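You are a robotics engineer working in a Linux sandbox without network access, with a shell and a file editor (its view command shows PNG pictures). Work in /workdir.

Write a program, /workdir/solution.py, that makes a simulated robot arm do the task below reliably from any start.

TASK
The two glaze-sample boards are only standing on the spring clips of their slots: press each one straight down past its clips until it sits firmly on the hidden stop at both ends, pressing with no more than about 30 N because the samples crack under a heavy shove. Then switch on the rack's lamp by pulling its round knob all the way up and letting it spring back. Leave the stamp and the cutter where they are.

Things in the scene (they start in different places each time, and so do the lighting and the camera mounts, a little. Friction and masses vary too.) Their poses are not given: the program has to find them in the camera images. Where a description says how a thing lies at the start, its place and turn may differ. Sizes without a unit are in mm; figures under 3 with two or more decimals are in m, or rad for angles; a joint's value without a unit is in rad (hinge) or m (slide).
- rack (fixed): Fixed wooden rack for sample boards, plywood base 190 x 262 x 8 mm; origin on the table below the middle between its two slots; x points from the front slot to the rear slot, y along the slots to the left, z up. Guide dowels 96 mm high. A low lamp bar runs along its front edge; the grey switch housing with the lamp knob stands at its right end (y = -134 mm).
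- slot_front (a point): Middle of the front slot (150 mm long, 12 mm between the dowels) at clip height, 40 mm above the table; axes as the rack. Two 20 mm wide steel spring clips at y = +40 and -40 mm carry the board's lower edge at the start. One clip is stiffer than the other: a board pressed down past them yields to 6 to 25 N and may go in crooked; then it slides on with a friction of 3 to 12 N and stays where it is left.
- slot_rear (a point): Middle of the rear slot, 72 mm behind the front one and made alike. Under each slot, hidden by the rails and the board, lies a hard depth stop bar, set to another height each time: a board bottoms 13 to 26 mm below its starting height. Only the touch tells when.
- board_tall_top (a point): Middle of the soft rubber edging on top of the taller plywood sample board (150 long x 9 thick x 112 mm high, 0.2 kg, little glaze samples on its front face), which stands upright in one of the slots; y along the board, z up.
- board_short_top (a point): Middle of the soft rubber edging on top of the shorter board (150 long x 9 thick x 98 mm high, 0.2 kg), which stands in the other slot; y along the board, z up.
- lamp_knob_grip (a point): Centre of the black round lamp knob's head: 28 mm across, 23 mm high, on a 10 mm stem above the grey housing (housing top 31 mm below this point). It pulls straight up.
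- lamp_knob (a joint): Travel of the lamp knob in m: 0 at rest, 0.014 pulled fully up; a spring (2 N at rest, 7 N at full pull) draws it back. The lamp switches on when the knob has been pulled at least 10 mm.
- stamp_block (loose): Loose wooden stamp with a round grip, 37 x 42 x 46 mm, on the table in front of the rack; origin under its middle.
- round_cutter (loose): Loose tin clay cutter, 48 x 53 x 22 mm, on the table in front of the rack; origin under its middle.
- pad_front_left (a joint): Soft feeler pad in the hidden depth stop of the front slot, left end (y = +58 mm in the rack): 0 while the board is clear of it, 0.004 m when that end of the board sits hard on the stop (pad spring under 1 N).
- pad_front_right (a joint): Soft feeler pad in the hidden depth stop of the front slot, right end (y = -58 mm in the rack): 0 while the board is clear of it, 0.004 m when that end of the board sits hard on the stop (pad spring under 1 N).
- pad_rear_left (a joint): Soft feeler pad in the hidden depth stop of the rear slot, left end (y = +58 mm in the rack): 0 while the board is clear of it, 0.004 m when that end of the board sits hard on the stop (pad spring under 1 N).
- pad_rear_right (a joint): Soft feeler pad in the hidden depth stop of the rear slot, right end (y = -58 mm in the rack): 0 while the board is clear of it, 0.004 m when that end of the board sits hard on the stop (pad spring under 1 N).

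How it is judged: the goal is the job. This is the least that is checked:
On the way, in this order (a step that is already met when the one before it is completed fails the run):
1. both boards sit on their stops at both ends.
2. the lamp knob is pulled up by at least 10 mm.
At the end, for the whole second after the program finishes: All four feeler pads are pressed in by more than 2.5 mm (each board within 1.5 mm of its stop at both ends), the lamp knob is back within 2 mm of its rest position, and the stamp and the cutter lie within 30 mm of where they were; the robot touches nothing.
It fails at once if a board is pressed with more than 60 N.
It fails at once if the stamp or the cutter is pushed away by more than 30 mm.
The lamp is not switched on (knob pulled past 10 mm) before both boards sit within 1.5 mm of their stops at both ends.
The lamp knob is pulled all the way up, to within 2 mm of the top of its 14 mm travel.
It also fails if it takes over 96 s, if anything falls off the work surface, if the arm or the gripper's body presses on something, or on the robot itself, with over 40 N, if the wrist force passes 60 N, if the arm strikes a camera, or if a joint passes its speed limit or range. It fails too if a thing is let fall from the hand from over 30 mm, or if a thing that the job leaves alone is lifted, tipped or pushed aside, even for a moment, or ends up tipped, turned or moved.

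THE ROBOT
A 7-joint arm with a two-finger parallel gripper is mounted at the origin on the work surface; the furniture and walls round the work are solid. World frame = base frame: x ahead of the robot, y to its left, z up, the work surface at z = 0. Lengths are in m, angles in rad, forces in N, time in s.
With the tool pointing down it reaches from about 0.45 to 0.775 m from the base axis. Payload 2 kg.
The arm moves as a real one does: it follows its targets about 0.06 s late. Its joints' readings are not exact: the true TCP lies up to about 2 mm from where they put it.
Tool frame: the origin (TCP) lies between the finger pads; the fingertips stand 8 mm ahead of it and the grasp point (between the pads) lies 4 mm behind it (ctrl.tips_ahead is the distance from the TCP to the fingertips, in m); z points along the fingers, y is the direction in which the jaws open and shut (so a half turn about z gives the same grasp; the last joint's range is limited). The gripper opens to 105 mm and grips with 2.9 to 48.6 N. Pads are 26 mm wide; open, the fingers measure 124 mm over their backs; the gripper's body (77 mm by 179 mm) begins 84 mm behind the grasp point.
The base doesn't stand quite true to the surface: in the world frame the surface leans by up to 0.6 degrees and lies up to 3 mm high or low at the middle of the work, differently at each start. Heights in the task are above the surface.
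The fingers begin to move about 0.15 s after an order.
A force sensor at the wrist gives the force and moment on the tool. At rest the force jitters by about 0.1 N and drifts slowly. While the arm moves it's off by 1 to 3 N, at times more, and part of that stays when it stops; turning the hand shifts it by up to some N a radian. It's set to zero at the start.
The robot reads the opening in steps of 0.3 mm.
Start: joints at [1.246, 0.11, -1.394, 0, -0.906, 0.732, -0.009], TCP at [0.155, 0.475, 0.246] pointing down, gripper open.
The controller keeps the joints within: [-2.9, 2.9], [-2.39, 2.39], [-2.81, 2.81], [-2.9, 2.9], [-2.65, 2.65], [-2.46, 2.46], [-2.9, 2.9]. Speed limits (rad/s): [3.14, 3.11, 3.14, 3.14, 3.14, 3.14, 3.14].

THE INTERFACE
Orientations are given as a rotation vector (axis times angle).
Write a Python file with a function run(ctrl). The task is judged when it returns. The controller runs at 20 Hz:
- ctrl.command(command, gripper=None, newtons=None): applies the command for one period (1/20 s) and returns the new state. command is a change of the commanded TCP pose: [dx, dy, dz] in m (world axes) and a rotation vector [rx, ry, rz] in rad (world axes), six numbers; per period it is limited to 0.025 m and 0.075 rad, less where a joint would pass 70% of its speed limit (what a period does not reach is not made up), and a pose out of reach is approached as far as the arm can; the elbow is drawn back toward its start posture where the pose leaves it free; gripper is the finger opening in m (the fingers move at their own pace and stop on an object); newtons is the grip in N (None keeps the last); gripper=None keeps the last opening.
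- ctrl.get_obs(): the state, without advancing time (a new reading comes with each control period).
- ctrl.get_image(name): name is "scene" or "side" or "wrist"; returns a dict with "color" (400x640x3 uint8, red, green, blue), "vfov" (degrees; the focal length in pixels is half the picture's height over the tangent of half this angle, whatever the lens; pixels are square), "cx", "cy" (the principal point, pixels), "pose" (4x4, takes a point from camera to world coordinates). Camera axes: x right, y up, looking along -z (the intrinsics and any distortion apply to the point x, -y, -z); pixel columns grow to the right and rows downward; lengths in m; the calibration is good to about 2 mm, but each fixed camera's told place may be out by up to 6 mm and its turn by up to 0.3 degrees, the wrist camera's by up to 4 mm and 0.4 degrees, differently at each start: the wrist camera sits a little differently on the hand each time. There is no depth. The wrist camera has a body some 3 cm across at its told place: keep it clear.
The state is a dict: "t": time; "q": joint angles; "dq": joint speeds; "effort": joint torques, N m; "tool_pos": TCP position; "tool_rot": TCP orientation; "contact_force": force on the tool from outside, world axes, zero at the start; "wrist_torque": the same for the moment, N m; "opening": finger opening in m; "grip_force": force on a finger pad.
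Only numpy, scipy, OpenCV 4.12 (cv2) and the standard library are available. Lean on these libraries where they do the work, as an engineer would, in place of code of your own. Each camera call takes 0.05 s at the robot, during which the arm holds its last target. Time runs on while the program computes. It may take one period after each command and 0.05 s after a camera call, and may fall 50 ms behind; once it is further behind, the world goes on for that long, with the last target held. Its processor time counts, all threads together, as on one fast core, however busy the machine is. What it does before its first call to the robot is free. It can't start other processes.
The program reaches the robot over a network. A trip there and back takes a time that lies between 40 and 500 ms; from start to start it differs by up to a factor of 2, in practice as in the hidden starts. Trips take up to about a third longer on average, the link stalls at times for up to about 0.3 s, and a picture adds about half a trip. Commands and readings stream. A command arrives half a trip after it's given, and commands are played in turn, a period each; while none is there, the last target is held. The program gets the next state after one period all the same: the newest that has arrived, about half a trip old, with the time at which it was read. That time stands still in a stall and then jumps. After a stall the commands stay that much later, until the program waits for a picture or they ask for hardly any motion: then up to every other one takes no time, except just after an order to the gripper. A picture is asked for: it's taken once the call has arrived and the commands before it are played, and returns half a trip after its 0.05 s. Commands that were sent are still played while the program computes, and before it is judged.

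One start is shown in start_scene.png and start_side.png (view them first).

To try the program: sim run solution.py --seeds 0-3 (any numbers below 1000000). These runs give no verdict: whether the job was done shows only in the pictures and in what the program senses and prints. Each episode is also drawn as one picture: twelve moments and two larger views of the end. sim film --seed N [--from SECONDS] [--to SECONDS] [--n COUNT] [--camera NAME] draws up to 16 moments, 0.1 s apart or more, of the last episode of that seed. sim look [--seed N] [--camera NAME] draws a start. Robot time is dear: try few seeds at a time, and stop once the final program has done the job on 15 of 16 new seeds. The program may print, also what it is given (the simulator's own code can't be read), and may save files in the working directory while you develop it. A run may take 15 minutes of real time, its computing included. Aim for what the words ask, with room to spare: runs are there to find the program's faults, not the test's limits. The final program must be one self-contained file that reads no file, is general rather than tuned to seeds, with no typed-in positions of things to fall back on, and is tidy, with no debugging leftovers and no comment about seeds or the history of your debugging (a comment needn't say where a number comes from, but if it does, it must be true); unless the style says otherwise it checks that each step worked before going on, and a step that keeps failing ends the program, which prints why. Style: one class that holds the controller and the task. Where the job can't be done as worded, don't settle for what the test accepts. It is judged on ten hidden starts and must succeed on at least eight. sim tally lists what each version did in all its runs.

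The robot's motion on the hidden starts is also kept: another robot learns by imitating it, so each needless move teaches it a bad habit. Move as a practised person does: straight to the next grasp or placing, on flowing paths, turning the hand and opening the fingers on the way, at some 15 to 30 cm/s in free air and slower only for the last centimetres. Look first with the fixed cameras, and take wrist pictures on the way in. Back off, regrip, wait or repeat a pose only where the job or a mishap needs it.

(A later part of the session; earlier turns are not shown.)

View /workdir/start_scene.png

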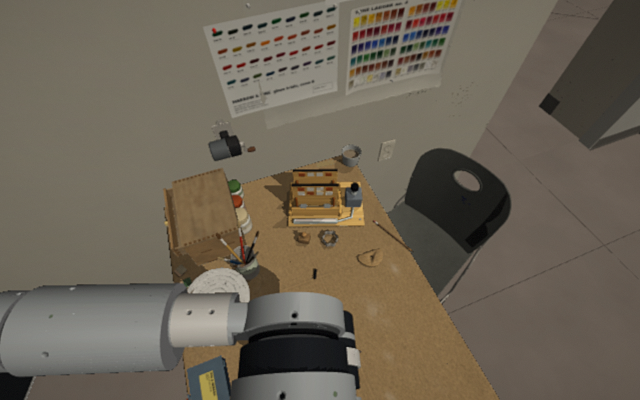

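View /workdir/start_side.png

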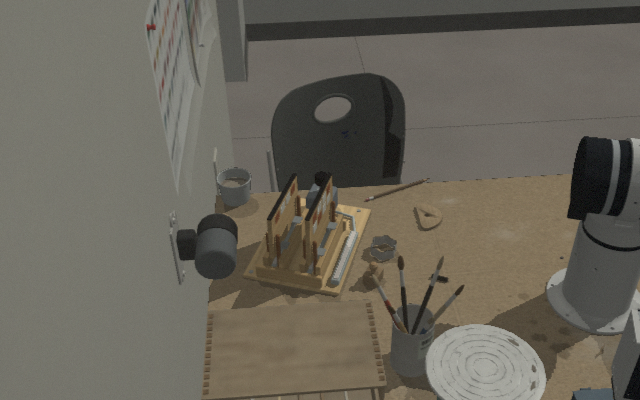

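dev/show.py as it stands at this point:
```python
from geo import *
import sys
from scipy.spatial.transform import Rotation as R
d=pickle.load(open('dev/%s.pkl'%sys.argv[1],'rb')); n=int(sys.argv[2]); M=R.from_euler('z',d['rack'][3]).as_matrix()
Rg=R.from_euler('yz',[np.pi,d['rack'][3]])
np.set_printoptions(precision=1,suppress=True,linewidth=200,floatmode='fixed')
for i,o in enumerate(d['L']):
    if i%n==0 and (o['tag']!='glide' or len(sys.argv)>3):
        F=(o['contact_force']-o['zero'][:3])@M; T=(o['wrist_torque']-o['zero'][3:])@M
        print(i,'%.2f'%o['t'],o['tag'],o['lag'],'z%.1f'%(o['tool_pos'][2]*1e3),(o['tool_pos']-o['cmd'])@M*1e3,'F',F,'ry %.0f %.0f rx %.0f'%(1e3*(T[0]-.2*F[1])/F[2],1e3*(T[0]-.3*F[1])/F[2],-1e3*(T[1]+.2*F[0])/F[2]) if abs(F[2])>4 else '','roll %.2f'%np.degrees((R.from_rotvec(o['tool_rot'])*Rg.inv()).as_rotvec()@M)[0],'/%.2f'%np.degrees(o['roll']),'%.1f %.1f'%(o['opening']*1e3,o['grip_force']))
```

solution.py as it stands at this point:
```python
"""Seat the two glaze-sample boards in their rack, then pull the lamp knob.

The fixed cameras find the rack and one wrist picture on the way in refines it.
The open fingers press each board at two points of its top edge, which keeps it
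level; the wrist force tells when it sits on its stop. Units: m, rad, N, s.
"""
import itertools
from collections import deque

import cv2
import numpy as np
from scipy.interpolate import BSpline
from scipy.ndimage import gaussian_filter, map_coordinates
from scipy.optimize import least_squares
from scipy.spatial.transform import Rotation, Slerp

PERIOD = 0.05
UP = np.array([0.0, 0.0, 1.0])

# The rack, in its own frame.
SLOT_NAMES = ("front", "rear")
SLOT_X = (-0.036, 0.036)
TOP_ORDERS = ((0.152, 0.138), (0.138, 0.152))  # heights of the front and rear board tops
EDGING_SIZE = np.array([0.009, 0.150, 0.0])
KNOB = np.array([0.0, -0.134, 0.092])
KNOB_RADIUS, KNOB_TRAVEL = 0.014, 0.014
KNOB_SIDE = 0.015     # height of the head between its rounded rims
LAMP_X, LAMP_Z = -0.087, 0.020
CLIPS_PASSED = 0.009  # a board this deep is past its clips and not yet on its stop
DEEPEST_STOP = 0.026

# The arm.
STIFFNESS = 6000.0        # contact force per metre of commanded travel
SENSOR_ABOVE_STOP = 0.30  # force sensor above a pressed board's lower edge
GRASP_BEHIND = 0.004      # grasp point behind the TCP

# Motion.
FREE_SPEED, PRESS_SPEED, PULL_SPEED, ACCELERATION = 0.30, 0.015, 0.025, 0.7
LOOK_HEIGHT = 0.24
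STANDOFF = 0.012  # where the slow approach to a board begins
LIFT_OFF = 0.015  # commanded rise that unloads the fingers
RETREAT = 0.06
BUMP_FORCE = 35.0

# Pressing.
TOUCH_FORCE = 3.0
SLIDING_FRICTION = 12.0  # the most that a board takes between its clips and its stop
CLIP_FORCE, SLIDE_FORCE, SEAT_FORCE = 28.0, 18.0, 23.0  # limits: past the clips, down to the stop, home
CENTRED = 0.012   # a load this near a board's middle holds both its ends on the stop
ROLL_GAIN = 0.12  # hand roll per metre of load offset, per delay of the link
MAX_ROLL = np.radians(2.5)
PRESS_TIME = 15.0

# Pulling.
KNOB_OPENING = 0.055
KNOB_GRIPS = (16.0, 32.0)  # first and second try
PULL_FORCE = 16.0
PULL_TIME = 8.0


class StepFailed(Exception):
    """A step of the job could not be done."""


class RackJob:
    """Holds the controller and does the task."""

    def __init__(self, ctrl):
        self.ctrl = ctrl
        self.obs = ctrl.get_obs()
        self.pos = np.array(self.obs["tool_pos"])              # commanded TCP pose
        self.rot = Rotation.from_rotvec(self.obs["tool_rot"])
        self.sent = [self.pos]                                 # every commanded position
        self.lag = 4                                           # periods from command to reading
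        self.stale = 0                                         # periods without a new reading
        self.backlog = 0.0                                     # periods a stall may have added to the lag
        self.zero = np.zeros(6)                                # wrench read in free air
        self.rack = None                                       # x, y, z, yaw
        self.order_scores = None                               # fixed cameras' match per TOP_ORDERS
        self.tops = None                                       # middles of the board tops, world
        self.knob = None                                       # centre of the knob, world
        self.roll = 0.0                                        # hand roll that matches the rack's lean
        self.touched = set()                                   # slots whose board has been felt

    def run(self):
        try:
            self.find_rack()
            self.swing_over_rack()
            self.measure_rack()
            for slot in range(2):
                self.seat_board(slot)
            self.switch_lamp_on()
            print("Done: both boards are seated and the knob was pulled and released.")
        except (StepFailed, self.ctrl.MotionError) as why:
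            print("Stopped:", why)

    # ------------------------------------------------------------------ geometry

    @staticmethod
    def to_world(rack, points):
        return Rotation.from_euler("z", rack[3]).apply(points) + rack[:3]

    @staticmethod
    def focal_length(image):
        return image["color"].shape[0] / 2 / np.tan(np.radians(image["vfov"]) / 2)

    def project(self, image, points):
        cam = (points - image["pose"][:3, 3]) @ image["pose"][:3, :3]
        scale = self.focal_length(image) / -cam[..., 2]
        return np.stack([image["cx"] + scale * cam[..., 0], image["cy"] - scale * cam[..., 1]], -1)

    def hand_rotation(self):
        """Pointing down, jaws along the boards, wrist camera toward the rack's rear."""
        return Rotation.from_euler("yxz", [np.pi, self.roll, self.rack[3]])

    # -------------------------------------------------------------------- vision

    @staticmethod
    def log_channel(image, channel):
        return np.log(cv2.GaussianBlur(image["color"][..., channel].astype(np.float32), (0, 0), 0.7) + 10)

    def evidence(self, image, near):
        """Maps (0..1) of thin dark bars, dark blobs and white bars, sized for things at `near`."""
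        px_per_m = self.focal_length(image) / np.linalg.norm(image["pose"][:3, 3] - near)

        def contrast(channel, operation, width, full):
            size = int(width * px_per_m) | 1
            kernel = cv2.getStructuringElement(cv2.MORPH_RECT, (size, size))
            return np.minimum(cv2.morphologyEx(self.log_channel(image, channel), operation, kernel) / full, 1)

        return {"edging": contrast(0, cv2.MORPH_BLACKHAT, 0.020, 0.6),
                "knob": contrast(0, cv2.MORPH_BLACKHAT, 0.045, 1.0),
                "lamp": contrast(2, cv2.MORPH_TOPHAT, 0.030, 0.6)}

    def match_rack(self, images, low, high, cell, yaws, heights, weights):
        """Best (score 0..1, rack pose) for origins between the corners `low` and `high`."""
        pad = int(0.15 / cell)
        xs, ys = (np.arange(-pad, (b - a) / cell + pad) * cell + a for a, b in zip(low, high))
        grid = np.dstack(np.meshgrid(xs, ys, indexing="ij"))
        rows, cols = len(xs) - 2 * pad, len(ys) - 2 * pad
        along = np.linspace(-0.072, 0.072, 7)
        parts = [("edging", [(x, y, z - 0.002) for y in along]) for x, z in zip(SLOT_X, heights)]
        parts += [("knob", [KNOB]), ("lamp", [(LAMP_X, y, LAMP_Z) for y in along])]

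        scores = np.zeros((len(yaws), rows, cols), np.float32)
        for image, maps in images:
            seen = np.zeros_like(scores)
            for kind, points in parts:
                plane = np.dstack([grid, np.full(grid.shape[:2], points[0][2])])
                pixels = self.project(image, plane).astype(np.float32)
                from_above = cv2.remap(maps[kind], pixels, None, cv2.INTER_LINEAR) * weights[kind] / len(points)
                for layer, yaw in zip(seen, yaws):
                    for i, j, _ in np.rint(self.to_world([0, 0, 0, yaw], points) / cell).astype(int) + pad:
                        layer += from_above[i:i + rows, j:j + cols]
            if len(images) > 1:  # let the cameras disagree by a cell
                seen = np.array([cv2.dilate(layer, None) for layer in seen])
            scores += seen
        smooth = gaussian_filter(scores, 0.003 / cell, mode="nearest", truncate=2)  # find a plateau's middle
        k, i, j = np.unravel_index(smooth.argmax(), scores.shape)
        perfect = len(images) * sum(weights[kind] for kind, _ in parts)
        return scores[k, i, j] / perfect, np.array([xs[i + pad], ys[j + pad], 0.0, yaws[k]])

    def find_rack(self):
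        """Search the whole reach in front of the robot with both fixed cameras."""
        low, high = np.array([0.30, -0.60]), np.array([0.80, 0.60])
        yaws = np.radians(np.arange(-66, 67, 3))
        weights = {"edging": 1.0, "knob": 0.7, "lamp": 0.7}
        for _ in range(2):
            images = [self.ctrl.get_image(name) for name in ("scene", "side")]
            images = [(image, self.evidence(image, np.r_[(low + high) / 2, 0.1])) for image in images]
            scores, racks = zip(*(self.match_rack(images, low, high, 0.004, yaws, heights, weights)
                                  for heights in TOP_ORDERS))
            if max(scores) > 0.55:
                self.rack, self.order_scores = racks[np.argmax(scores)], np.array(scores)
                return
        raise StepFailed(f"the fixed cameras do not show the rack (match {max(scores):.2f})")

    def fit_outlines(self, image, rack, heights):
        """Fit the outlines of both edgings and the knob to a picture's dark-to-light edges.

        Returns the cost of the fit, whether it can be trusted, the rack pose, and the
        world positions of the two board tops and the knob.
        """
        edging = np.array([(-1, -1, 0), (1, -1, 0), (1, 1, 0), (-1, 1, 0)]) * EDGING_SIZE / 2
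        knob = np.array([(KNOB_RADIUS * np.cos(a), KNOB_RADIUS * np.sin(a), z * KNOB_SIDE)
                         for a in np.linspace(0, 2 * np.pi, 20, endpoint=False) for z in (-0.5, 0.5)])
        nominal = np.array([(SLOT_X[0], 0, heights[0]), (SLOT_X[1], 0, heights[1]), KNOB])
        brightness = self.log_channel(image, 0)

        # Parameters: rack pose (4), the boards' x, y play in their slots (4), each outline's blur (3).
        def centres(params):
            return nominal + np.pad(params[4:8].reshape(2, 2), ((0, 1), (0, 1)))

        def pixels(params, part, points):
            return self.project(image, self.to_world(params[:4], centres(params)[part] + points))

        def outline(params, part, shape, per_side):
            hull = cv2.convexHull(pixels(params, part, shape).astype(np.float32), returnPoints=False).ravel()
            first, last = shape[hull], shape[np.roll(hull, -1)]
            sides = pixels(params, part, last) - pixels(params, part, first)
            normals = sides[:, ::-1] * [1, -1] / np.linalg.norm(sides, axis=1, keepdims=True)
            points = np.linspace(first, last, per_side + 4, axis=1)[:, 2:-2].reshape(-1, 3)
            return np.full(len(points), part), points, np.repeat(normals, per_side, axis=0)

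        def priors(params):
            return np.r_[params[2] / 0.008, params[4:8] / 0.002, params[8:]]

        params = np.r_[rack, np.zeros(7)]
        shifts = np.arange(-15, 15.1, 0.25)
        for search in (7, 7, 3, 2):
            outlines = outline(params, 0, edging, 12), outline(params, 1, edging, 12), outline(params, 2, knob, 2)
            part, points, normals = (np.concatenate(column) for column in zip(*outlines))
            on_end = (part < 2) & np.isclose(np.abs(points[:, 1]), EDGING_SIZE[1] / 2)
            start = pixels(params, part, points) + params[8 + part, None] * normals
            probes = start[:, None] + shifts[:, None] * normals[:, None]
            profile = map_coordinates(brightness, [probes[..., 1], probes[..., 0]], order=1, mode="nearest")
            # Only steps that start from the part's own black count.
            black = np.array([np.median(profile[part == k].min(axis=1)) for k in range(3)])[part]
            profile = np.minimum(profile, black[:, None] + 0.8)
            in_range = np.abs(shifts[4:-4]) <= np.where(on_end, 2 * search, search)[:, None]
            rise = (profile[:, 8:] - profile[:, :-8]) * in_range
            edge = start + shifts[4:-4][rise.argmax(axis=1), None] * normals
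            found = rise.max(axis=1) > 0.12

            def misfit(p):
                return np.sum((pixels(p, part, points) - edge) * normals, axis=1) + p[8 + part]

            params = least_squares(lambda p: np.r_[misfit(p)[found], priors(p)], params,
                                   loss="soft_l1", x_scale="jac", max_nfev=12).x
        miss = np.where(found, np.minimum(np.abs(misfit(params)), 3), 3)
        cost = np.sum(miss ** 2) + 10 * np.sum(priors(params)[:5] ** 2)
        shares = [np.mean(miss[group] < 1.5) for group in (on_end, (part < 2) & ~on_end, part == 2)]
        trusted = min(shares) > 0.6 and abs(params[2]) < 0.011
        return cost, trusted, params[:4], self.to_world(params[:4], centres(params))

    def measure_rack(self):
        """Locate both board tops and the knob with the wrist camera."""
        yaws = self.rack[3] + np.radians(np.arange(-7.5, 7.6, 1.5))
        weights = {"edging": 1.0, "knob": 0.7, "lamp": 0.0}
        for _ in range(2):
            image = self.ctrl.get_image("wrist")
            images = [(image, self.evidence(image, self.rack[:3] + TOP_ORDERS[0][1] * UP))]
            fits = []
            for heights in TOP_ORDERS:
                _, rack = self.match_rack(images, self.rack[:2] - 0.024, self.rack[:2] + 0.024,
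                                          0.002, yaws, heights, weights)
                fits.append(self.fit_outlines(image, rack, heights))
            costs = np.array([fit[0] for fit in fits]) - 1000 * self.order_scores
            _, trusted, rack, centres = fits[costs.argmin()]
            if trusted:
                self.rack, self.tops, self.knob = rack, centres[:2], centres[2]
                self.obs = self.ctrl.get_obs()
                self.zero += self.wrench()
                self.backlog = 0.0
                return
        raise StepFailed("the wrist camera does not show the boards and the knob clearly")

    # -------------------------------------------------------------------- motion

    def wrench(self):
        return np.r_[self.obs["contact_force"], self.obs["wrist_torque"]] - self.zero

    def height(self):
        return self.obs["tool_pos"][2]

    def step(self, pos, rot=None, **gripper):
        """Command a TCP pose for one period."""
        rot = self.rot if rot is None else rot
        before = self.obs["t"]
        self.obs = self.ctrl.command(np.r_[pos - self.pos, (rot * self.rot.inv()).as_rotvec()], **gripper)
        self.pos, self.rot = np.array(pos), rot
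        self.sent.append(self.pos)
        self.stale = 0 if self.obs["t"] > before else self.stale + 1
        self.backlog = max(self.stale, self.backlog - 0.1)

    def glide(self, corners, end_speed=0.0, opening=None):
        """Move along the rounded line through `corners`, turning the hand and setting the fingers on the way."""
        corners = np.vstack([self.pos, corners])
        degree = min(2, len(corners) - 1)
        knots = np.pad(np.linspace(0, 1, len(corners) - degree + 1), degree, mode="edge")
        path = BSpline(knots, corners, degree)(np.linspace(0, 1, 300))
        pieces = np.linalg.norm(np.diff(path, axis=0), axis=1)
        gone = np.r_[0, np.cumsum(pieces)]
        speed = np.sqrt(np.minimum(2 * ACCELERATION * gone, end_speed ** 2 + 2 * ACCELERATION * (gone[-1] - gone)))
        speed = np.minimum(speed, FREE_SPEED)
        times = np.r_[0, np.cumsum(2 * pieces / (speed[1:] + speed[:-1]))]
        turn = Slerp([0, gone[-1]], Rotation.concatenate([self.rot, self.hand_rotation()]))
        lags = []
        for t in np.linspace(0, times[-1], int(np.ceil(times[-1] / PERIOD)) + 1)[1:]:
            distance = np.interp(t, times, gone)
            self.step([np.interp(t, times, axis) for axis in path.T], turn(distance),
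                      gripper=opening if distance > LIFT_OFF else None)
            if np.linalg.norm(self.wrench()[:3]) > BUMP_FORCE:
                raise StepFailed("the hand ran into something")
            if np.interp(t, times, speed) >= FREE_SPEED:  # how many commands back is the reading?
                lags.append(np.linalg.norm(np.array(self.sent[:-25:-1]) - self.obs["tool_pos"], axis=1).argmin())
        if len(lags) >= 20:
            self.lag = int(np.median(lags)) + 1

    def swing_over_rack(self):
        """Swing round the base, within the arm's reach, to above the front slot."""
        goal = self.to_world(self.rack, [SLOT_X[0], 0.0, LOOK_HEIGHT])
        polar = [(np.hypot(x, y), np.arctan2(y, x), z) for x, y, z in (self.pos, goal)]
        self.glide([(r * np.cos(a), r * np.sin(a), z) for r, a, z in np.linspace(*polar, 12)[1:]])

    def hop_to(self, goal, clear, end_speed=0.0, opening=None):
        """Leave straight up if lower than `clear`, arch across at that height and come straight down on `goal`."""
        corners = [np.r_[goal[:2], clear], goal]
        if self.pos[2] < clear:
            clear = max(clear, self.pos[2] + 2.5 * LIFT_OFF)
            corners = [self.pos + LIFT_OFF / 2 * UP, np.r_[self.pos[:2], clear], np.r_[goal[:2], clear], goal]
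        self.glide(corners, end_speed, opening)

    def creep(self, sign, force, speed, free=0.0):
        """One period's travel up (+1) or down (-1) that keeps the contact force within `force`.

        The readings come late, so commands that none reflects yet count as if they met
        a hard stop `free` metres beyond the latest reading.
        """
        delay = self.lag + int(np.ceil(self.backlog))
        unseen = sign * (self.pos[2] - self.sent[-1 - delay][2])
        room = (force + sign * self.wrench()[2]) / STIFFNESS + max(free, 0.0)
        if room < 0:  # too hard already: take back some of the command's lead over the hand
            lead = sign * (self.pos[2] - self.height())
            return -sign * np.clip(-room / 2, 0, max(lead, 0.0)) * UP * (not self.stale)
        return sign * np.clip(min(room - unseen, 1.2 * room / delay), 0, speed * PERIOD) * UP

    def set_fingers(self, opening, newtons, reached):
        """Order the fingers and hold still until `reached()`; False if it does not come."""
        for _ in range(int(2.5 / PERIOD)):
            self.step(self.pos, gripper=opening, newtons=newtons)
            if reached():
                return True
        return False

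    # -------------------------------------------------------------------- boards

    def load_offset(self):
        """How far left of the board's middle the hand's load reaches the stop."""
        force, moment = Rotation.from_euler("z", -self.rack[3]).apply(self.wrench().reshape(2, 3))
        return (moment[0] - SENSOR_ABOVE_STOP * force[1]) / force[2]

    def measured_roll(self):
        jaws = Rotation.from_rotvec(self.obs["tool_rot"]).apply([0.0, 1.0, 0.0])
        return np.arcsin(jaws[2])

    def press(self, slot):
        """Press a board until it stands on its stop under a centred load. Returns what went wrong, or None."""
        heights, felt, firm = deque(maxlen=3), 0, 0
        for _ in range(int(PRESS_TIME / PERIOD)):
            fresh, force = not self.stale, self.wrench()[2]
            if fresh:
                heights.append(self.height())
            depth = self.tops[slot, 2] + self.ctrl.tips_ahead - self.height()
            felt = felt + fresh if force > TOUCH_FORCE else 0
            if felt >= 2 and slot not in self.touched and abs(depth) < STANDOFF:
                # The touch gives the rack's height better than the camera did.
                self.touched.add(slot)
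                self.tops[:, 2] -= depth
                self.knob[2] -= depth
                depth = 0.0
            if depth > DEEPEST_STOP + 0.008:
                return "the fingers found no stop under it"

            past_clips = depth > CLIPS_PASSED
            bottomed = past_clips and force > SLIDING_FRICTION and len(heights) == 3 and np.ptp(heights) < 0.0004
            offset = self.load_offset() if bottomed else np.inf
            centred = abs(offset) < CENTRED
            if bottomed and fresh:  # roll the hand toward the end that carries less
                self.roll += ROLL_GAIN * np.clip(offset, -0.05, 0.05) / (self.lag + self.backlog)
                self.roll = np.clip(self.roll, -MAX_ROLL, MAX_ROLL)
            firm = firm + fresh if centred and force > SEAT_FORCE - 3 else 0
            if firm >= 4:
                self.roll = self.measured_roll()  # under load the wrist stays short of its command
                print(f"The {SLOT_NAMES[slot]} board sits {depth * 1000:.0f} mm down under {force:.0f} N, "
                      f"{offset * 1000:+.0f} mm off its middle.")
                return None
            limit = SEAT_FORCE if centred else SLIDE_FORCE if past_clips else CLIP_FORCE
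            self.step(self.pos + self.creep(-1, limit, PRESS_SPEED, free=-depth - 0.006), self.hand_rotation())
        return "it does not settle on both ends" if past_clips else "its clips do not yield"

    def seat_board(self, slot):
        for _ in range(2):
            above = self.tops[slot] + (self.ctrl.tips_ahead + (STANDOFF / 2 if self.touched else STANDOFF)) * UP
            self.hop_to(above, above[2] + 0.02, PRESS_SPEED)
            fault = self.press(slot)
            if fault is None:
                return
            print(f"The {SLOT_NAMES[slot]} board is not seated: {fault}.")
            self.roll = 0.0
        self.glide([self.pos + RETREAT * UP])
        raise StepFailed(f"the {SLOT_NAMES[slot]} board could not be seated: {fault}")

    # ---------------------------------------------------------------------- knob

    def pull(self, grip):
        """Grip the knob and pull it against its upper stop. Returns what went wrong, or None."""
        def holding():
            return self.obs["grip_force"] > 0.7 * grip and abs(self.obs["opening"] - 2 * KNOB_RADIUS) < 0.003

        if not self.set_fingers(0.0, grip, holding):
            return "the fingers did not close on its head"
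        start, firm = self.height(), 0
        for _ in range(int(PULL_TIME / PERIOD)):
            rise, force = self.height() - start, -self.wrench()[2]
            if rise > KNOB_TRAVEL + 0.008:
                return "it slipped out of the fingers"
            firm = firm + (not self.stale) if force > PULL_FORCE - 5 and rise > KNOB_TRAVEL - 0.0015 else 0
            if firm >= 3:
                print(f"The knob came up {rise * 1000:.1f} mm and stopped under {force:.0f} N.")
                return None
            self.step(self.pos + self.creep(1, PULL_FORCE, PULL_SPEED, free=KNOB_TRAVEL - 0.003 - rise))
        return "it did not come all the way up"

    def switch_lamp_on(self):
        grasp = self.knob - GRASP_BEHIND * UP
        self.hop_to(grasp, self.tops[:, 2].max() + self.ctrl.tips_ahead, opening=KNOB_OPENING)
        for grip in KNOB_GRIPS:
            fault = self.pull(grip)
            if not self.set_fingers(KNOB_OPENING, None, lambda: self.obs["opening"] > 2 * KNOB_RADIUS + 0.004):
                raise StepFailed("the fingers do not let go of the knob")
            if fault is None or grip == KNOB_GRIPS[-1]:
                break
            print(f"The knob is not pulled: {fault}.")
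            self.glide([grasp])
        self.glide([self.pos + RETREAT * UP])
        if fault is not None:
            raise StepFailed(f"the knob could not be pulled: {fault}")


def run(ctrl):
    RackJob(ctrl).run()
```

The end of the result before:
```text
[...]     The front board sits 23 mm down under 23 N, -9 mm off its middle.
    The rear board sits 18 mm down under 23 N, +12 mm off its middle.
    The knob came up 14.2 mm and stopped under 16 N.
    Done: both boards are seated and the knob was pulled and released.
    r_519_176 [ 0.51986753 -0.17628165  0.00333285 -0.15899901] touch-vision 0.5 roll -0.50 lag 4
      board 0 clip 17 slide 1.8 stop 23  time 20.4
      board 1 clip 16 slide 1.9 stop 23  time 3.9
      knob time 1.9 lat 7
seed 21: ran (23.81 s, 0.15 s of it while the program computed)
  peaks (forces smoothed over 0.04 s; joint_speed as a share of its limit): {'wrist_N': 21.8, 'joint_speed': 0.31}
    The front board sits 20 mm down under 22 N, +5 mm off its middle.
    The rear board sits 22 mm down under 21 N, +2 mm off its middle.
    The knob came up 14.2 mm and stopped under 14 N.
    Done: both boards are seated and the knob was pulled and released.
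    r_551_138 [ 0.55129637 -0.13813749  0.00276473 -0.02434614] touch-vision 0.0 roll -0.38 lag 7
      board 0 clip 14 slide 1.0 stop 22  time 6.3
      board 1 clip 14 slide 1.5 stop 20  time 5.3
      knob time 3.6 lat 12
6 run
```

```bash
cd /workdir; python3 dev/show.py r_519_176 2 | sed -n '25,75p'; python3 dev/show.py r_519_176 20 | tail -22; echo; python3 dev/show.py r_551_138 3 | sed -n '20,80p'
```

```text
126 7.08 seat_ 6 z134.5 [0.2 0.0 1.8] F [0.8 0.2 1.3]  roll -0.02 /0.00 105.2 0.9
128 7.17 seat_ 6 z133.6 [0.1 0.1 2.1] F [1.0 0.1 1.5]  roll -0.01 /0.00 105.2 0.8
130 7.28 seat_ 6 z132.9 [0.2 0.0 2.4] F [0.8 0.4 1.6]  roll -0.02 /0.00 105.2 0.9
132 7.38 seat_ 5 z131.8 [0.2 0.0 1.6] F [0.9 0.1 1.4]  roll -0.02 /0.00 105.2 0.9
134 7.47 seat_ 5 z130.8 [0.1 0.1 1.5] F [1.2 0.0 2.1]  roll -0.01 /0.00 105.2 1.0
136 7.57 seat_ 5 z130.2 [0.2 0.0 1.9] F [ 1.1 -0.0  1.9]  roll -0.02 /0.00 105.2 1.2
138 7.67 seat_ 5 z129.4 [0.3 0.0 1.9] F [1.6 0.3 2.2]  roll -0.02 /0.00 105.2 1.3
140 7.78 seat_ 5 z128.3 [0.2 0.0 1.6] F [1.1 0.3 2.6]  roll -0.02 /0.00 105.2 1.3
142 7.87 seat_ 4 z127.7 [0.2 0.0 2.0] F [1.4 0.6 2.4]  roll -0.02 /0.00 105.2 1.4
144 7.96 seat_ 4 z126.9 [0.3 0.0 2.0] F [1.2 0.8 4.0]  roll -0.02 /0.00 105.2 2.1
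146 8.07 seat_ 4 z126.8 [0.9 0.0 1.9] F [1.1 3.9 9.9] ry -18 -57 rx -0 roll -0.03 /0.00 105.2 5.0
148 8.17 seat_ 4 z126.8 [0.9 0.0 2.7] F [ 1.1  4.0 10.1] ry -15 -54 rx -1 roll -0.03 /0.00 105.2 5.1
150 8.28 seat_ 4 z126.7 [ 1.0 -0.0  3.1] F [ 0.5  4.6 13.5] ry -16 -50 rx 0 roll -0.03 /0.00 105.2 6.7
152 8.38 seat_ 4 z126.6 [1.0 0.0 3.0] F [-0.5  5.2 16.5] ry -17 -49 rx -0 roll -0.03 /-0.17 105.2 8.3
154 8.47 seat_ 4 z126.6 [1.0 0.0 3.0] F [-0.6  5.4 18.2] ry -19 -49 rx -1 roll -0.03 /-0.34 105.2 9.2
156 8.57 seat_ 4 z126.5 [1.1 0.1 2.9] F [-1.6  3.2 19.8] ry -24 -40 rx -1 roll -0.04 /-0.51 105.2 10.1
158 8.67 seat_ 4 z126.4 [1.2 0.2 2.4] F [-1.6  3.0 21.0] ry -25 -39 rx -1 roll -0.12 /-0.64 105.2 10.7
160 8.78 seat_ 4 z126.4 [1.2 0.4 1.9] F [-1.5  2.7 20.2] ry -13 -26 rx -0 roll -0.25 /-0.77 105.2 10.4
162 8.88 seat_ 4 z126.4 [1.2 0.4 1.5] F [-1.5  2.3 19.8] ry 4 -7 rx -0 roll -0.36 /-0.85 105.2 10.0
164 8.97 seat_ 4 z126.4 [1.2 0.5 1.9] F [-1.3  1.7 19.2] ry 20 12 rx -2 roll -0.44 /-0.86 105.2 9.8
166 9.07 seat_ 4 z126.4 [1.2 0.5 2.0] F [-1.4  1.6 19.1] ry 25 17 rx -1 roll -0.47 /-0.81 105.2 9.7
168 9.17 seat_ 4 z126.4 [1.2 0.5 1.8] F [-1.3  1.5 19.0] ry 26 18 rx -2 roll -0.47 /-0.75 105.2 9.7
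170 9.28 seat_ 4 z126.4 [1.2 0.5 1.6] F [-1.4  1.5 19.0] ry 26 18 rx -1 roll -0.47 /-0.69 105.2 9.7
172 9.36 seat_ 4 z126.4 [1.2 0.5 1.5] F [-1.2  1.6 19.2] ry 25 16 rx -3 roll -0.47 /-0.63 105.2 9.7
174 9.47 seat_ 4 z126.4 [1.2 0.5 1.3] F [-1.1  1.6 19.0] ry 26 17 rx -4 roll -0.47 /-0.57 105.2 9.7
176 9.57 seat_ 4 z126.4 [1.2 0.5 1.1] F [-1.1  1.6 19.0] ry 25 16 rx -2 roll -0.47 /-0.51 105.2 9.6
178 9.67 seat_ 4 z126.4 [1.2 0.5 0.9] F [-1.1  1.7 19.0] ry 24 16 rx -1 roll -0.47 /-0.45 105.2 9.6
180 9.76 seat_ 4 z126.4 [1.2 0.5 0.8] F [-1.0  1.7 18.9] ry 25 16 rx -2 roll -0.47 /-0.40 105.2 9.6
182 9.86 seat_ 4 z126.4 [1.2 0.5 0.6] F [-0.8  1.6 19.0] ry 26 17 rx -3 roll -0.47 /-0.35 105.2 9.6
184 9.97 seat_ 4 z126.4 [1.2 0.5 0.5] F [-0.9  1.8 18.9] ry 24 14 rx -2 roll -0.47 /-0.29 105.2 9.6
186 10.07 seat_ 4 z126.4 [1.2 0.6 0.3] F [-1.0  0.1 18.7] ry 19 19 rx -3 roll -0.46 /-0.24 105.2 9.6
188 10.18 seat_ 4 z126.4 [1.2 0.6 0.2] F [-1.4 -0.3 18.8] ry 12 13 rx -1 roll -0.44 /-0.17 105.2 9.6
190 10.28 seat_ 4 z126.4 [1.2 0.5 0.3] F [-1.1  0.7 19.3] ry -3 -6 rx -3 roll -0.37 /-0.14 105.2 9.8
192 10.37 seat_ 4 z126.4 [1.2 0.5 0.7] F [-0.9  1.0 19.6] ry -8 -13 rx -5 roll -0.32 /-0.17 105.2 9.9
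194 10.47 seat_ 4 z126.4 [1.2 0.5 0.4] F [-1.2  1.2 19.6] ry -11 -17 rx -2 roll -0.32 /-0.22 105.2 9.9
196 10.57 seat_ 4 z126.4 [1.2 0.5 0.2] F [-1.1  1.2 19.6] ry -11 -18 rx -3 roll -0.32 /-0.28 105.2 9.9
198 10.68 seat_ 4 z126.4 [ 1.2  0.5 -0.0] F [-1.2  1.0 19.6] ry -9 -14 rx -2 roll -0.32 /-0.33 105.2 9.9
200 10.78 seat_ 4 z126.3 [ 1.2  0.5 -0.0] F [-1.0  1.2 19.5] ry -11 -17 rx -4 roll -0.32 /-0.38 105.2 9.9
202 10.88 seat_ 4 z126.4 [ 1.2  0.5 -0.0] F [-1.1  1.1 19.6] ry -10 -15 rx -3 roll -0.32 /-0.44 105.2 9.9
204 10.97 seat_ 4 z126.4 [ 1.2  0.5 -0.0] F [-1.1  1.2 19.4] ry -11 -18 rx -3 roll -0.32 /-0.50 105.2 9.9
206 11.07 seat_ 4 z126.4 [1.2 0.5 0.0] F [-1.2  1.1 19.5] ry -10 -16 rx -3 roll -0.32 /-0.56 105.2 9.9
208 11.17 seat_ 4 z126.4 [ 1.2  0.5 -0.0] F [-1.3  1.2 19.5] ry -11 -17 rx -2 roll -0.32 /-0.61 105.2 9.9
210 11.28 seat_ 4 z126.4 [ 1.2  0.5 -0.0] F [-1.3  1.0 19.7] ry -10 -15 rx -2 roll -0.32 /-0.66 105.2 9.9
212 11.37 seat_ 4 z126.4 [ 1.2  0.5 -0.0] F [-1.4  1.1 19.7] ry -11 -16 rx -1 roll -0.32 /-0.72 105.2 9.9
214 11.47 seat_ 4 z126.4 [ 1.2  0.4 -0.0] F [-1.1  2.3 19.7] ry -5 -17 rx -3 roll -0.33 /-0.78 105.2 9.9
216 11.57 seat_ 4 z126.4 [ 1.2  0.4 -0.0] F [-1.0  2.5 19.7] ry 5 -8 rx -2 roll -0.36 /-0.83 105.2 9.9
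218 11.68 seat_ 4 z126.4 [1.2 0.5 0.4] F [-1.0  2.1 19.2] ry 15 4 rx -3 roll -0.42 /-0.85 105.2 9.8
220 11.78 seat_ 4 z126.4 [1.2 0.5 0.6] F [-1.1  1.8 19.2] ry 21 11 rx -2 roll -0.45 /-0.83 105.2 9.7
222 11.87 seat_ 4 z126.4 [1.2 0.5 0.8] F [-1.0  1.9 19.1] ry 20 10 rx -3 roll -0.46 /-0.79 105.2 9.7
224 11.97 seat_ 4 z126.4 [1.2 0.5 0.9] F [-1.0  1.8 19.2] ry 22 12 rx -3 roll -0.46 /-0.75 105.2 9.7
226 12.07 seat_ 4 z126.4 [1.2 0.5 1.0] F [-1.0  1.7 19.0] ry 22 13 rx -3 roll -0.46 /-0.71 105.2 9.7
160 8.78 seat_ 4 z126.4 [1.2 0.4 1.9] F [-1.5  2.7 20.2] ry -13 -26 rx -0 roll -0.25 /-0.77 105.2 10.4
180 9.76 seat_ 4 z126.4 [1.2 0.5 0.8] F [-1.0  1.7 18.9] ry 25 16 rx -2 roll -0.47 /-0.40 105.2 9.6
200 10.78 seat_ 4 z126.3 [ 1.2  0.5 -0.0] F [-1.0  1.2 19.5] ry -11 -17 rx -4 roll -0.32 /-0.38 105.2 9.9
220 11.78 seat_ 4 z126.4 [1.2 0.5 0.6] F [-1.1  1.8 19.2] ry 21 11 rx -2 roll -0.45 /-0.83 105.2 9.7
240 12.77 seat_ 4 z126.4 [1.2 0.5 1.8] F [-0.9  1.8 19.0] ry 22 13 rx -2 roll -0.46 /-0.43 105.2 9.6
260 13.77 seat_ 4 z126.4 [1.3 0.5 3.0] F [-2.2  1.4 19.6] ry -8 -15 rx -1 roll -0.34 /-0.28 105.2 9.9
280 14.78 seat_ 4 z126.4 [1.2 0.5 0.6] F [-1.8  2.8 19.3] ry -4 -18 rx -2 roll -0.35 /-0.84 105.2 9.9
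300 15.78 seat_ 4 z126.4 [ 1.2  0.5 -0.0] F [-1.6  1.9 18.8] ry 27 17 rx -3 roll -0.49 /-0.42 105.2 9.5
320 16.77 seat_ 4 z126.4 [1.3 0.5 0.0] F [-2.1  1.4 19.5] ry -7 -14 rx -2 roll -0.35 /-0.42 105.2 9.9
340 17.77 seat_ 4 z126.4 [ 1.2  0.5 -0.0] F [-1.7  3.1 19.4] ry 3 -13 rx -3 roll -0.37 /-0.86 105.2 9.8
360 18.77 seat_ 4 z126.4 [ 1.2  0.5 -0.0] F [-1.6  1.9 18.8] ry 26 16 rx -2 roll -0.48 /-0.39 105.2 9.6
400 20.76 seat_ 4 z150.3 [0.0 0.3 3.2] F [ 0.5 -0.1 -1.0]  roll -0.01 /0.00 105.2 0.0
420 21.77 seat_ 4 z135.5 [0.1 0.3 2.0] F [ 0.2  0.2 -0.3]  roll -0.01 /0.00 105.2 0.0
440 22.77 seat_ 4 z126.7 [0.5 0.2 3.5] F [-2.1  0.5 10.5] ry -58 -63 rx -6 roll -0.02 /0.00 105.2 5.4
460 23.58 seat_ 6 z126.4 [1.6 0.2 2.5] F [-2.2  2.4 19.0] ry 22 9 rx -4 roll -0.44 /-1.00 105.2 9.7
480 24.76 seat_ 5 z126.3 [1.6 0.3 0.0] F [-2.1  2.4 22.3] ry 24 13 rx -3 roll -0.48 /-0.68 105.2 11.4
520 26.77 seat_ 4 z172.3 [ 0.6 -1.4  6.0] F [ 0.9 -0.1 -0.0]  roll -0.35 /-0.36 105.2 0.0
540 27.77 seat_ 4 z160.0 [1.5 0.6 5.0] F [-0.6 -0.4  4.9] ry -22 -13 rx 3 roll -0.36 /-0.36 105.2 2.6
560 28.77 seat_ 4 z146.2 [0.3 0.8 2.8] F [ 0.9 -0.1  3.2]  roll -0.32 /-0.36 105.2 1.5
580 29.77 seat_ 7 z145.9 [1.3 0.9 3.2] F [-2.8  2.7 23.1] ry 25 14 rx 2 roll -0.50 /-0.59 105.2 11.7
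620 31.77 switc 4 z93.0 [0.3 1.2 1.2] F [ 0.0  0.3 -0.7]  roll -0.51 /-0.50 54.9 0.0
640 32.77 switc 4 z105.1 [ 0.2  0.1 -1.7] F [ 4.2 -0.3 -7.2] ry 14 9 rx -6 roll -0.53 /-0.50 27.4 16.0

132 7.39 seat_ 7 z136.9 [0.2 0.1 2.5] F [ 1.1 -0.5  1.2]  roll -0.02 /0.00 105.2 0.5
135 7.64 seat_ 8 z135.6 [0.2 0.1 1.9] F [0.8 0.0 1.5]  roll -0.02 /0.00 105.2 0.5
138 7.79 seat_ 8 z134.5 [0.2 0.1 1.6] F [ 0.8 -0.1  1.3]  roll -0.02 /0.00 105.2 0.5
141 7.93 seat_ 7 z133.5 [0.2 0.1 1.7] F [ 1.0 -0.0  1.7]  roll -0.02 /0.00 105.2 0.8
144 8.09 seat_ 7 z132.7 [0.3 0.1 1.7] F [1.0 0.2 1.7]  roll -0.02 /0.00 105.2 0.9
147 8.22 seat_ 7 z132.0 [0.2 0.1 2.1] F [1.3 0.2 2.0]  roll -0.02 /0.00 105.2 1.0
150 8.39 seat_ 7 z130.6 [0.3 0.1 1.6] F [ 1.3 -0.4  2.3]  roll -0.02 /0.00 105.2 1.1
153 8.54 seat_ 7 z130.1 [0.4 0.1 1.7] F [1.0 1.6 5.8] ry -9 -37 rx -6 roll -0.02 /0.00 105.2 2.8
156 8.68 seat_ 7 z130.0 [0.6 0.1 2.5] F [1.0 2.4 8.5] ry -8 -37 rx -6 roll -0.03 /0.00 105.2 4.3
159 8.83 seat_ 7 z129.9 [0.7 0.1 2.5] F [-0.2  2.1 11.9] ry -18 -36 rx -7 roll -0.03 /0.00 105.2 5.9
162 8.99 seat_ 7 z129.9 [0.7 0.1 2.7] F [-0.4  2.4 12.1] ry -21 -40 rx -5 roll -0.03 /-0.07 105.2 6.1
165 9.14 seat_ 7 z129.9 [0.7 0.1 3.2] F [-0.8  2.7 13.4] ry -21 -41 rx -5 roll -0.03 /-0.18 105.2 6.6
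168 9.28 seat_ 7 z129.8 [0.8 0.1 3.1] F [-1.3  3.9 19.0] ry -20 -41 rx -7 roll -0.03 /-0.31 105.2 9.4
171 9.43 seat_ 7 z129.7 [0.9 0.1 2.6] F [-1.6  4.4 21.0] ry -19 -40 rx -7 roll -0.03 /-0.43 105.2 10.4
174 9.59 seat_ 7 z129.7 [0.9 0.1 1.8] F [-1.2  4.3 20.9] ry -21 -41 rx -6 roll -0.04 /-0.54 105.2 10.3
177 9.73 seat_ 7 z129.7 [1.0 0.2 1.2] F [-1.4  3.0 19.4] ry -24 -40 rx -5 roll -0.10 /-0.66 105.2 9.5
180 9.83 seat_ 7 z129.7 [1.0 0.3 1.0] F [-1.2  2.7 17.6] ry -18 -33 rx -6 roll -0.16 /-0.77 105.2 8.8
183 9.83 seat_ 9 z129.7 [1.0 0.3 1.0] F [-1.2  2.7 17.6] ry -18 -33 rx -6 roll -0.16 /-0.80 105.2 8.8
186 10.18 seat_ 10 z129.7 [1.1 0.4 1.1] F [-1.0  2.3 16.0] ry -5 -20 rx -7 roll -0.28 /-0.83 105.2 7.9
189 10.33 seat_ 9 z129.7 [1.1 0.4 1.2] F [-1.0  2.3 15.6] ry 5 -10 rx -9 roll -0.32 /-0.87 105.2 7.7
192 10.49 seat_ 9 z129.6 [1.0 0.5 1.5] F [-0.4  1.8 18.5] ry 15 5 rx -6 roll -0.38 /-0.88 105.2 9.2
195 10.57 seat_ 9 z129.6 [1.1 0.5 1.7] F [-1.1  2.0 18.7] ry 17 6 rx -8 roll -0.39 /-0.87 105.2 9.3
198 10.79 seat_ 9 z129.6 [1.1 0.5 1.7] F [-1.1  2.1 21.7] ry 15 5 rx -8 roll -0.40 /-0.86 105.2 10.8
219 11.84 seat_ 7 z172.0 [-1.0 -1.8  2.7] F [ 0.7 -0.3  0.8]  roll -0.46 /-0.40 105.2 0.0
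222 11.97 seat_ 7 z171.4 [-0.1 -1.2  2.8] F [-0.0 -0.0  0.4]  roll -0.48 /-0.40 105.2 0.0
225 12.12 seat_ 7 z170.9 [-0.0 -0.7  4.5] F [-0.1 -0.4  0.4]  roll -0.49 /-0.40 105.2 0.0
228 12.28 seat_ 7 z169.2 [ 0.1 -0.4  5.0] F [-0.1 -0.2  0.3]  roll -0.50 /-0.40 105.2 0.0
231 12.44 seat_ 7 z166.9 [ 0.3 -0.1  3.7] F [ 0.3 -0.4  0.3]  roll -0.47 /-0.40 105.2 0.0
234 12.59 seat_ 7 z164.9 [0.1 0.2 3.8] F [ 0.5 -0.2  0.4]  roll -0.41 /-0.40 105.2 0.0
237 12.74 seat_ 7 z162.8 [0.3 0.2 3.3] F [0.0 0.8 7.8] ry 20 10 rx -6 roll -0.41 /-0.40 105.2 4.0
240 12.88 seat_ 7 z162.7 [1.9 0.2 3.2] F [ 0.3  0.8 12.3] ry 25 19 rx -8 roll -0.42 /-0.40 105.2 6.1
243 13.03 seat_ 7 z162.7 [2.1 0.2 4.5] F [-0.1  1.2 11.8] ry 19 10 rx -2 roll -0.42 /-0.40 105.2 5.8
246 13.18 seat_ 7 z162.4 [2.6 0.1 5.2] F [ 0.2  1.9 13.3] ry 15 1 rx -4 roll -0.44 /-0.40 105.2 6.6
249 13.34 seat_ 7 z160.4 [2.0 0.1 4.2] F [ 0.2 -0.6  6.5] ry -22 -13 rx -24 roll -0.43 /-0.40 105.2 3.4
252 13.49 seat_ 7 z158.4 [1.1 0.3 4.0] F [-0.5 -0.5  4.1] ry -25 -13 rx -11 roll -0.39 /-0.40 105.2 2.0
255 13.63 seat_ 7 z155.6 [0.3 0.5 2.7] F [ 0.0 -1.0  1.6]  roll -0.36 /-0.40 105.2 0.7
258 13.78 seat_ 7 z153.3 [0.0 0.6 1.4] F [ 0.4 -0.4  1.4]  roll -0.35 /-0.40 105.2 0.8
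261 13.94 seat_ 7 z152.4 [0.1 0.6 1.2] F [ 0.7 -0.1  1.5]  roll -0.35 /-0.40 105.2 0.7
264 14.07 seat_ 7 z152.3 [0.3 0.6 2.6] F [0.7 0.1 1.4]  roll -0.36 /-0.40 105.2 0.7
267 14.24 seat_ 7 z150.6 [0.3 0.5 1.4] F [ 0.5 -0.0  2.2]  roll -0.36 /-0.40 105.2 0.8
270 14.39 seat_ 7 z149.6 [0.2 0.6 1.5] F [ 0.6 -0.4  1.3]  roll -0.35 /-0.40 105.2 0.6
273 14.54 seat_ 7 z149.0 [0.2 0.6 2.3] F [ 0.3 -0.1  1.8]  roll -0.36 /-0.40 105.2 0.8
276 14.68 seat_ 7 z147.5 [0.3 0.5 1.3] F [ 0.5 -0.1  1.7]  roll -0.36 /-0.40 105.2 0.7
279 14.84 seat_ 7 z146.9 [0.2 0.6 2.0] F [ 0.7 -0.1  1.7]  roll -0.36 /-0.40 105.2 0.7
282 14.99 seat_ 7 z145.8 [0.3 0.5 1.9] F [ 1.0 -0.2  1.8]  roll -0.36 /-0.40 105.2 0.7
285 15.12 seat_ 7 z144.6 [0.3 0.5 1.4] F [ 1.0 -0.1  2.1]  roll -0.36 /-0.40 105.2 1.0
288 15.28 seat_ 7 z144.2 [0.3 0.5 2.4] F [ 1.3 -0.1  2.0]  roll -0.36 /-0.40 105.2 1.1
291 15.44 seat_ 7 z142.8 [0.4 0.5 1.6] F [ 1.5 -0.6  2.5]  roll -0.36 /-0.40 105.2 1.3
294 15.59 seat_ 7 z141.8 [0.3 0.5 1.6] F [ 1.1 -0.2  2.5]  roll -0.36 /-0.40 105.2 1.2
297 15.73 seat_ 7 z141.3 [0.3 0.5 2.4] F [ 1.9 -0.2  3.3]  roll -0.36 /-0.40 105.2 1.4
300 15.89 seat_ 7 z140.9 [0.8 0.5 2.1] F [ 0.6  0.8 10.3] ry 16 8 rx -12 roll -0.37 /-0.40 105.2 4.9
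303 16.04 seat_ 7 z140.9 [0.8 0.5 2.3] F [ 0.2  0.9 11.2] ry 16 8 rx -11 roll -0.37 /-0.40 105.2 5.4
306 16.19 seat_ 7 z140.8 [0.8 0.5 2.8] F [ 0.0  1.1 11.2] ry 13 3 rx -11 roll -0.37 /-0.40 105.2 5.5
309 16.33 seat_ 7 z140.8 [0.8 0.5 3.2] F [-0.3  1.0 13.9] ry 15 8 rx -9 roll -0.37 /-0.40 105.2 7.0
312 16.48 seat_ 7 z140.8 [0.8 0.5 3.5] F [-1.0  1.3 16.3] ry 12 4 rx -7 roll -0.38 /-0.38 105.2 8.0
315 16.62 seat_ 7 z140.8 [0.8 0.5 4.1] F [-1.4  1.5 16.7] ry 11 2 rx -7 roll -0.38 /-0.36 105.2 8.1
318 16.77 seat_ 7 z140.7 [0.9 0.5 4.2] F [-1.8  1.6 19.9] ry 14 6 rx -7 roll -0.38 /-0.35 105.2 9.8
321 16.94 seat_ 7 z140.7 [1.0 0.5 4.2] F [-2.1  2.0 20.8] ry 13 4 rx -6 roll -0.38 /-0.34 105.2 10.2
348 18.27 switc 7 z94.5 [-0.3  2.2  3.7] F [-0.2  0.1 -0.4]  roll -0.30 /-0.38 54.9 0.0
351 18.43 switc 7 z91.2 [0.3 1.3 0.4] F [ 0.3 -0.2 -0.0]  roll -0.37 /-0.38 54.9 0.0
354 18.59 switc 7 z91.2 [0.2 0.6 0.4] F [ 0.2 -0.2  0.2]  roll -0.38 /-0.38 40.3 0.0
```

```bash
cd /workdir; python3 - <<'E'
s=open('solution.py').read()
s=s.replace("if bottomed and fresh:  # roll","if bottomed and fresh and not centred:  # roll")
s=s.replace("CENTRED = 0.012","CENTRED = 0.018")
s=s.replace("if room < 0:  # too","if room < -FORCE_SLACK / STIFFNESS:  # too")
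s=s.replace("BUMP_FORCE = 35.0\n","BUMP_FORCE = 35.0\nFORCE_SLACK = 1.5  # excess over a force limit at which the hand backs off\n")
open('solution.py','w').write(s)
E
cat > dev/probe2.py <<'E'
import numpy as np
S={'__name__':'sol'}; exec(open('/workdir/solution.py').read(),S)
def run(ctrl):
    j=S['RackJob'](ctrl); j.find_rack(); j.swing_over_rack(); j.measure_rack(); print(j.rack, j.obs['tool_pos']-j.pos)
    for r,z in ((.44,.24),(.42,.24),(.40,.24),(.40,.12)):
        j.glide([[r*np.cos(.3),-r*np.sin(.3),z]])
        for i in range(10): j.step(j.pos)
        print(r,z,np.round((j.obs['tool_pos']-j.pos)*1e3,1),np.round(j.obs['q'],2))
E
sim run dev/probe2.py --seeds 13 | grep -v drawn; sim run dev/harness.py --seeds 20,13,14,22,23,24 | grep -v -e drawn -e printed
```

```text
seed 13: ran (8.77 s, 0.11 s of it while the program computed)
  peaks (forces smoothed over 0.04 s; joint_speed as a share of its limit): {'wrist_N': 1.51, 'joint_speed': 0.21}
  printed:
    [ 0.48452702 -0.08770287  0.00233972 -0.03764783] [ 0.00104958 -0.00024141  0.00122274]
    0.44 0.24 [-0.1 -0.5  0.8] [-0.31 -0.05 -1.56  0.   -0.95  0.67 -0.27]
    0.42 0.24 [-0.7 -0.1  1.3] [-0.31 -0.1  -1.61  0.   -0.97  0.66 -0.27]
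    0.4 0.24 [-0.1  0.4  1. ] [-0.31 -0.16 -1.65  0.   -0.99  0.65 -0.27]
    0.4 0.12 [0.5 0.2 1. ] [-0.31 -0.08 -1.87  0.   -0.88  0.47 -0.27]
1 run
seed 20: ran (18.45 s, 0.17 s of it while the program computed)
  peaks (forces smoothed over 0.04 s; joint_speed as a share of its limit): {'wrist_N': 24.18, 'joint_speed': 0.3}
    The front board sits 23 mm down under 24 N, +12 mm off its middle.
    The rear board sits 18 mm down under 21 N, -11 mm off its middle.
    The knob came up 14.2 mm and stopped under 16 N.
    Done: both boards are seated and the knob was pulled and released.
    r_519_176 [ 0.51986753 -0.17628165  0.00333285 -0.15899901] touch-vision 0.4 roll -0.23 lag 4
      board 0 clip 17 slide 1.8 stop 24  time 4.8
      board 1 clip 16 slide 1.9 stop 21  time 3.1
      knob time 1.9 lat 7
seed 13: ran (17.67 s, 0.16 s of it while the program computed)
  peaks (forces smoothed over 0.04 s; joint_speed as a share of its limit): {'wrist_N': 23.1, 'joint_speed': 0.28}
    The front board sits 18 mm down under 23 N, -5 mm off its middle.
    The rear board sits 21 mm down under 23 N, +5 mm off its middle.
    The knob came up 14.3 mm and stopped under 14 N.
    Done: both boards are seated and the knob was pulled and released.
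    r_484_87 [ 0.48452702 -0.08770287  0.00233972 -0.03764783] touch-vision 0.1 roll 0.06 lag 4
      board 0 clip 13 slide 1.9 stop 23  time 3.6
      board 1 clip 14 slide 2.0 stop 23  time 3.5
      knob time 2.5 lat 11
seed 14: ran (18.47 s, 0.17 s of it while the program computed)
  peaks (forces smoothed over 0.04 s; joint_speed as a share of its limit): {'wrist_N': 25.42, 'joint_speed': 0.25}
    The front board sits 17 mm down under 23 N, +14 mm off its middle.
    The rear board sits 17 mm down under 23 N, -12 mm off its middle.
    The knob came up 14.2 mm and stopped under 13 N.
    Done: both boards are seated and the knob was pulled and released.
    r_508_88 [ 0.50841815 -0.08835022  0.00161555  0.03617963] touch-vision 0.7 roll -0.22 lag 4
      board 0 clip 17 slide 2.3 stop 25  time 4.2
      board 1 clip 17 slide 1.6 stop 23  time 3.5
      knob time 2.4 lat 8
seed 22: ran (20.31 s, 0.2 s of it while the program computed)
  peaks (forces smoothed over 0.04 s; joint_speed as a share of its limit): {'wrist_N': 27.07, 'joint_speed': 0.22}
    The front board sits 16 mm down under 22 N, +16 mm off its middle.
    The rear board sits 18 mm down under 20 N, +6 mm off its middle.
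    The knob came up 14.3 mm and stopped under 12 N.
    Done: both boards are seated and the knob was pulled and released.
    r_489_133 [ 0.4891624  -0.13341847 -0.00322511  0.19958822] touch-vision 3.8 roll -0.24 lag 4
      board 0 clip 15 slide 1.5 stop 25  time 4.4
      board 1 clip 13 slide 1.5 stop 27  time 5.2
      knob time 2.5 lat 17
seed 23: ran (19.11 s, 0.12 s of it while the program computed)
  peaks (forces smoothed over 0.04 s; joint_speed as a share of its limit): {'wrist_N': 22.65, 'joint_speed': 0.32}
    The front board sits 22 mm down under 22 N, +14 mm off its middle.
    The rear board sits 20 mm down under 21 N, +5 mm off its middle.
    The knob came up 14.3 mm and stopped under 11 N.
    Done: both boards are seated and the knob was pulled and released.
    r_584_124 [ 0.58430365 -0.12459618  0.00729367 -0.08320655] touch-vision -1.9 roll -0.41 lag 4
      board 0 clip 20 slide 1.8 stop 22  time 4.5
      board 1 clip 14 slide 1.8 stop 21  time 3.6
      knob time 2.5 lat 12
seed 24: ran (18.82 s, 0.12 s of it while the program computed)
  peaks (forces smoothed over 0.04 s; joint_speed as a share of its limit): {'wrist_N': 23.46, 'joint_speed': 0.33}
    The front board sits 16 mm down under 23 N, -6 mm off its middle.
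    The rear board sits 17 mm down under 21 N, -15 mm off its middle.
    The knob came up 14.0 mm and stopped under 11 N.
    Done: both boards are seated and the knob was pulled and released.
    r_595_95 [ 5.95246249e-01 -9.56854046e-02 -2.56709232e-04 -6.90958002e-02] touch-vision 5.0 roll 0.52 lag 4
      board 0 clip 11 slide 1.5 stop 23  time 3.6
      board 1 clip 15 slide 1.9 stop 21  time 4.3
      knob time 2.5 lat 11
6 run
```

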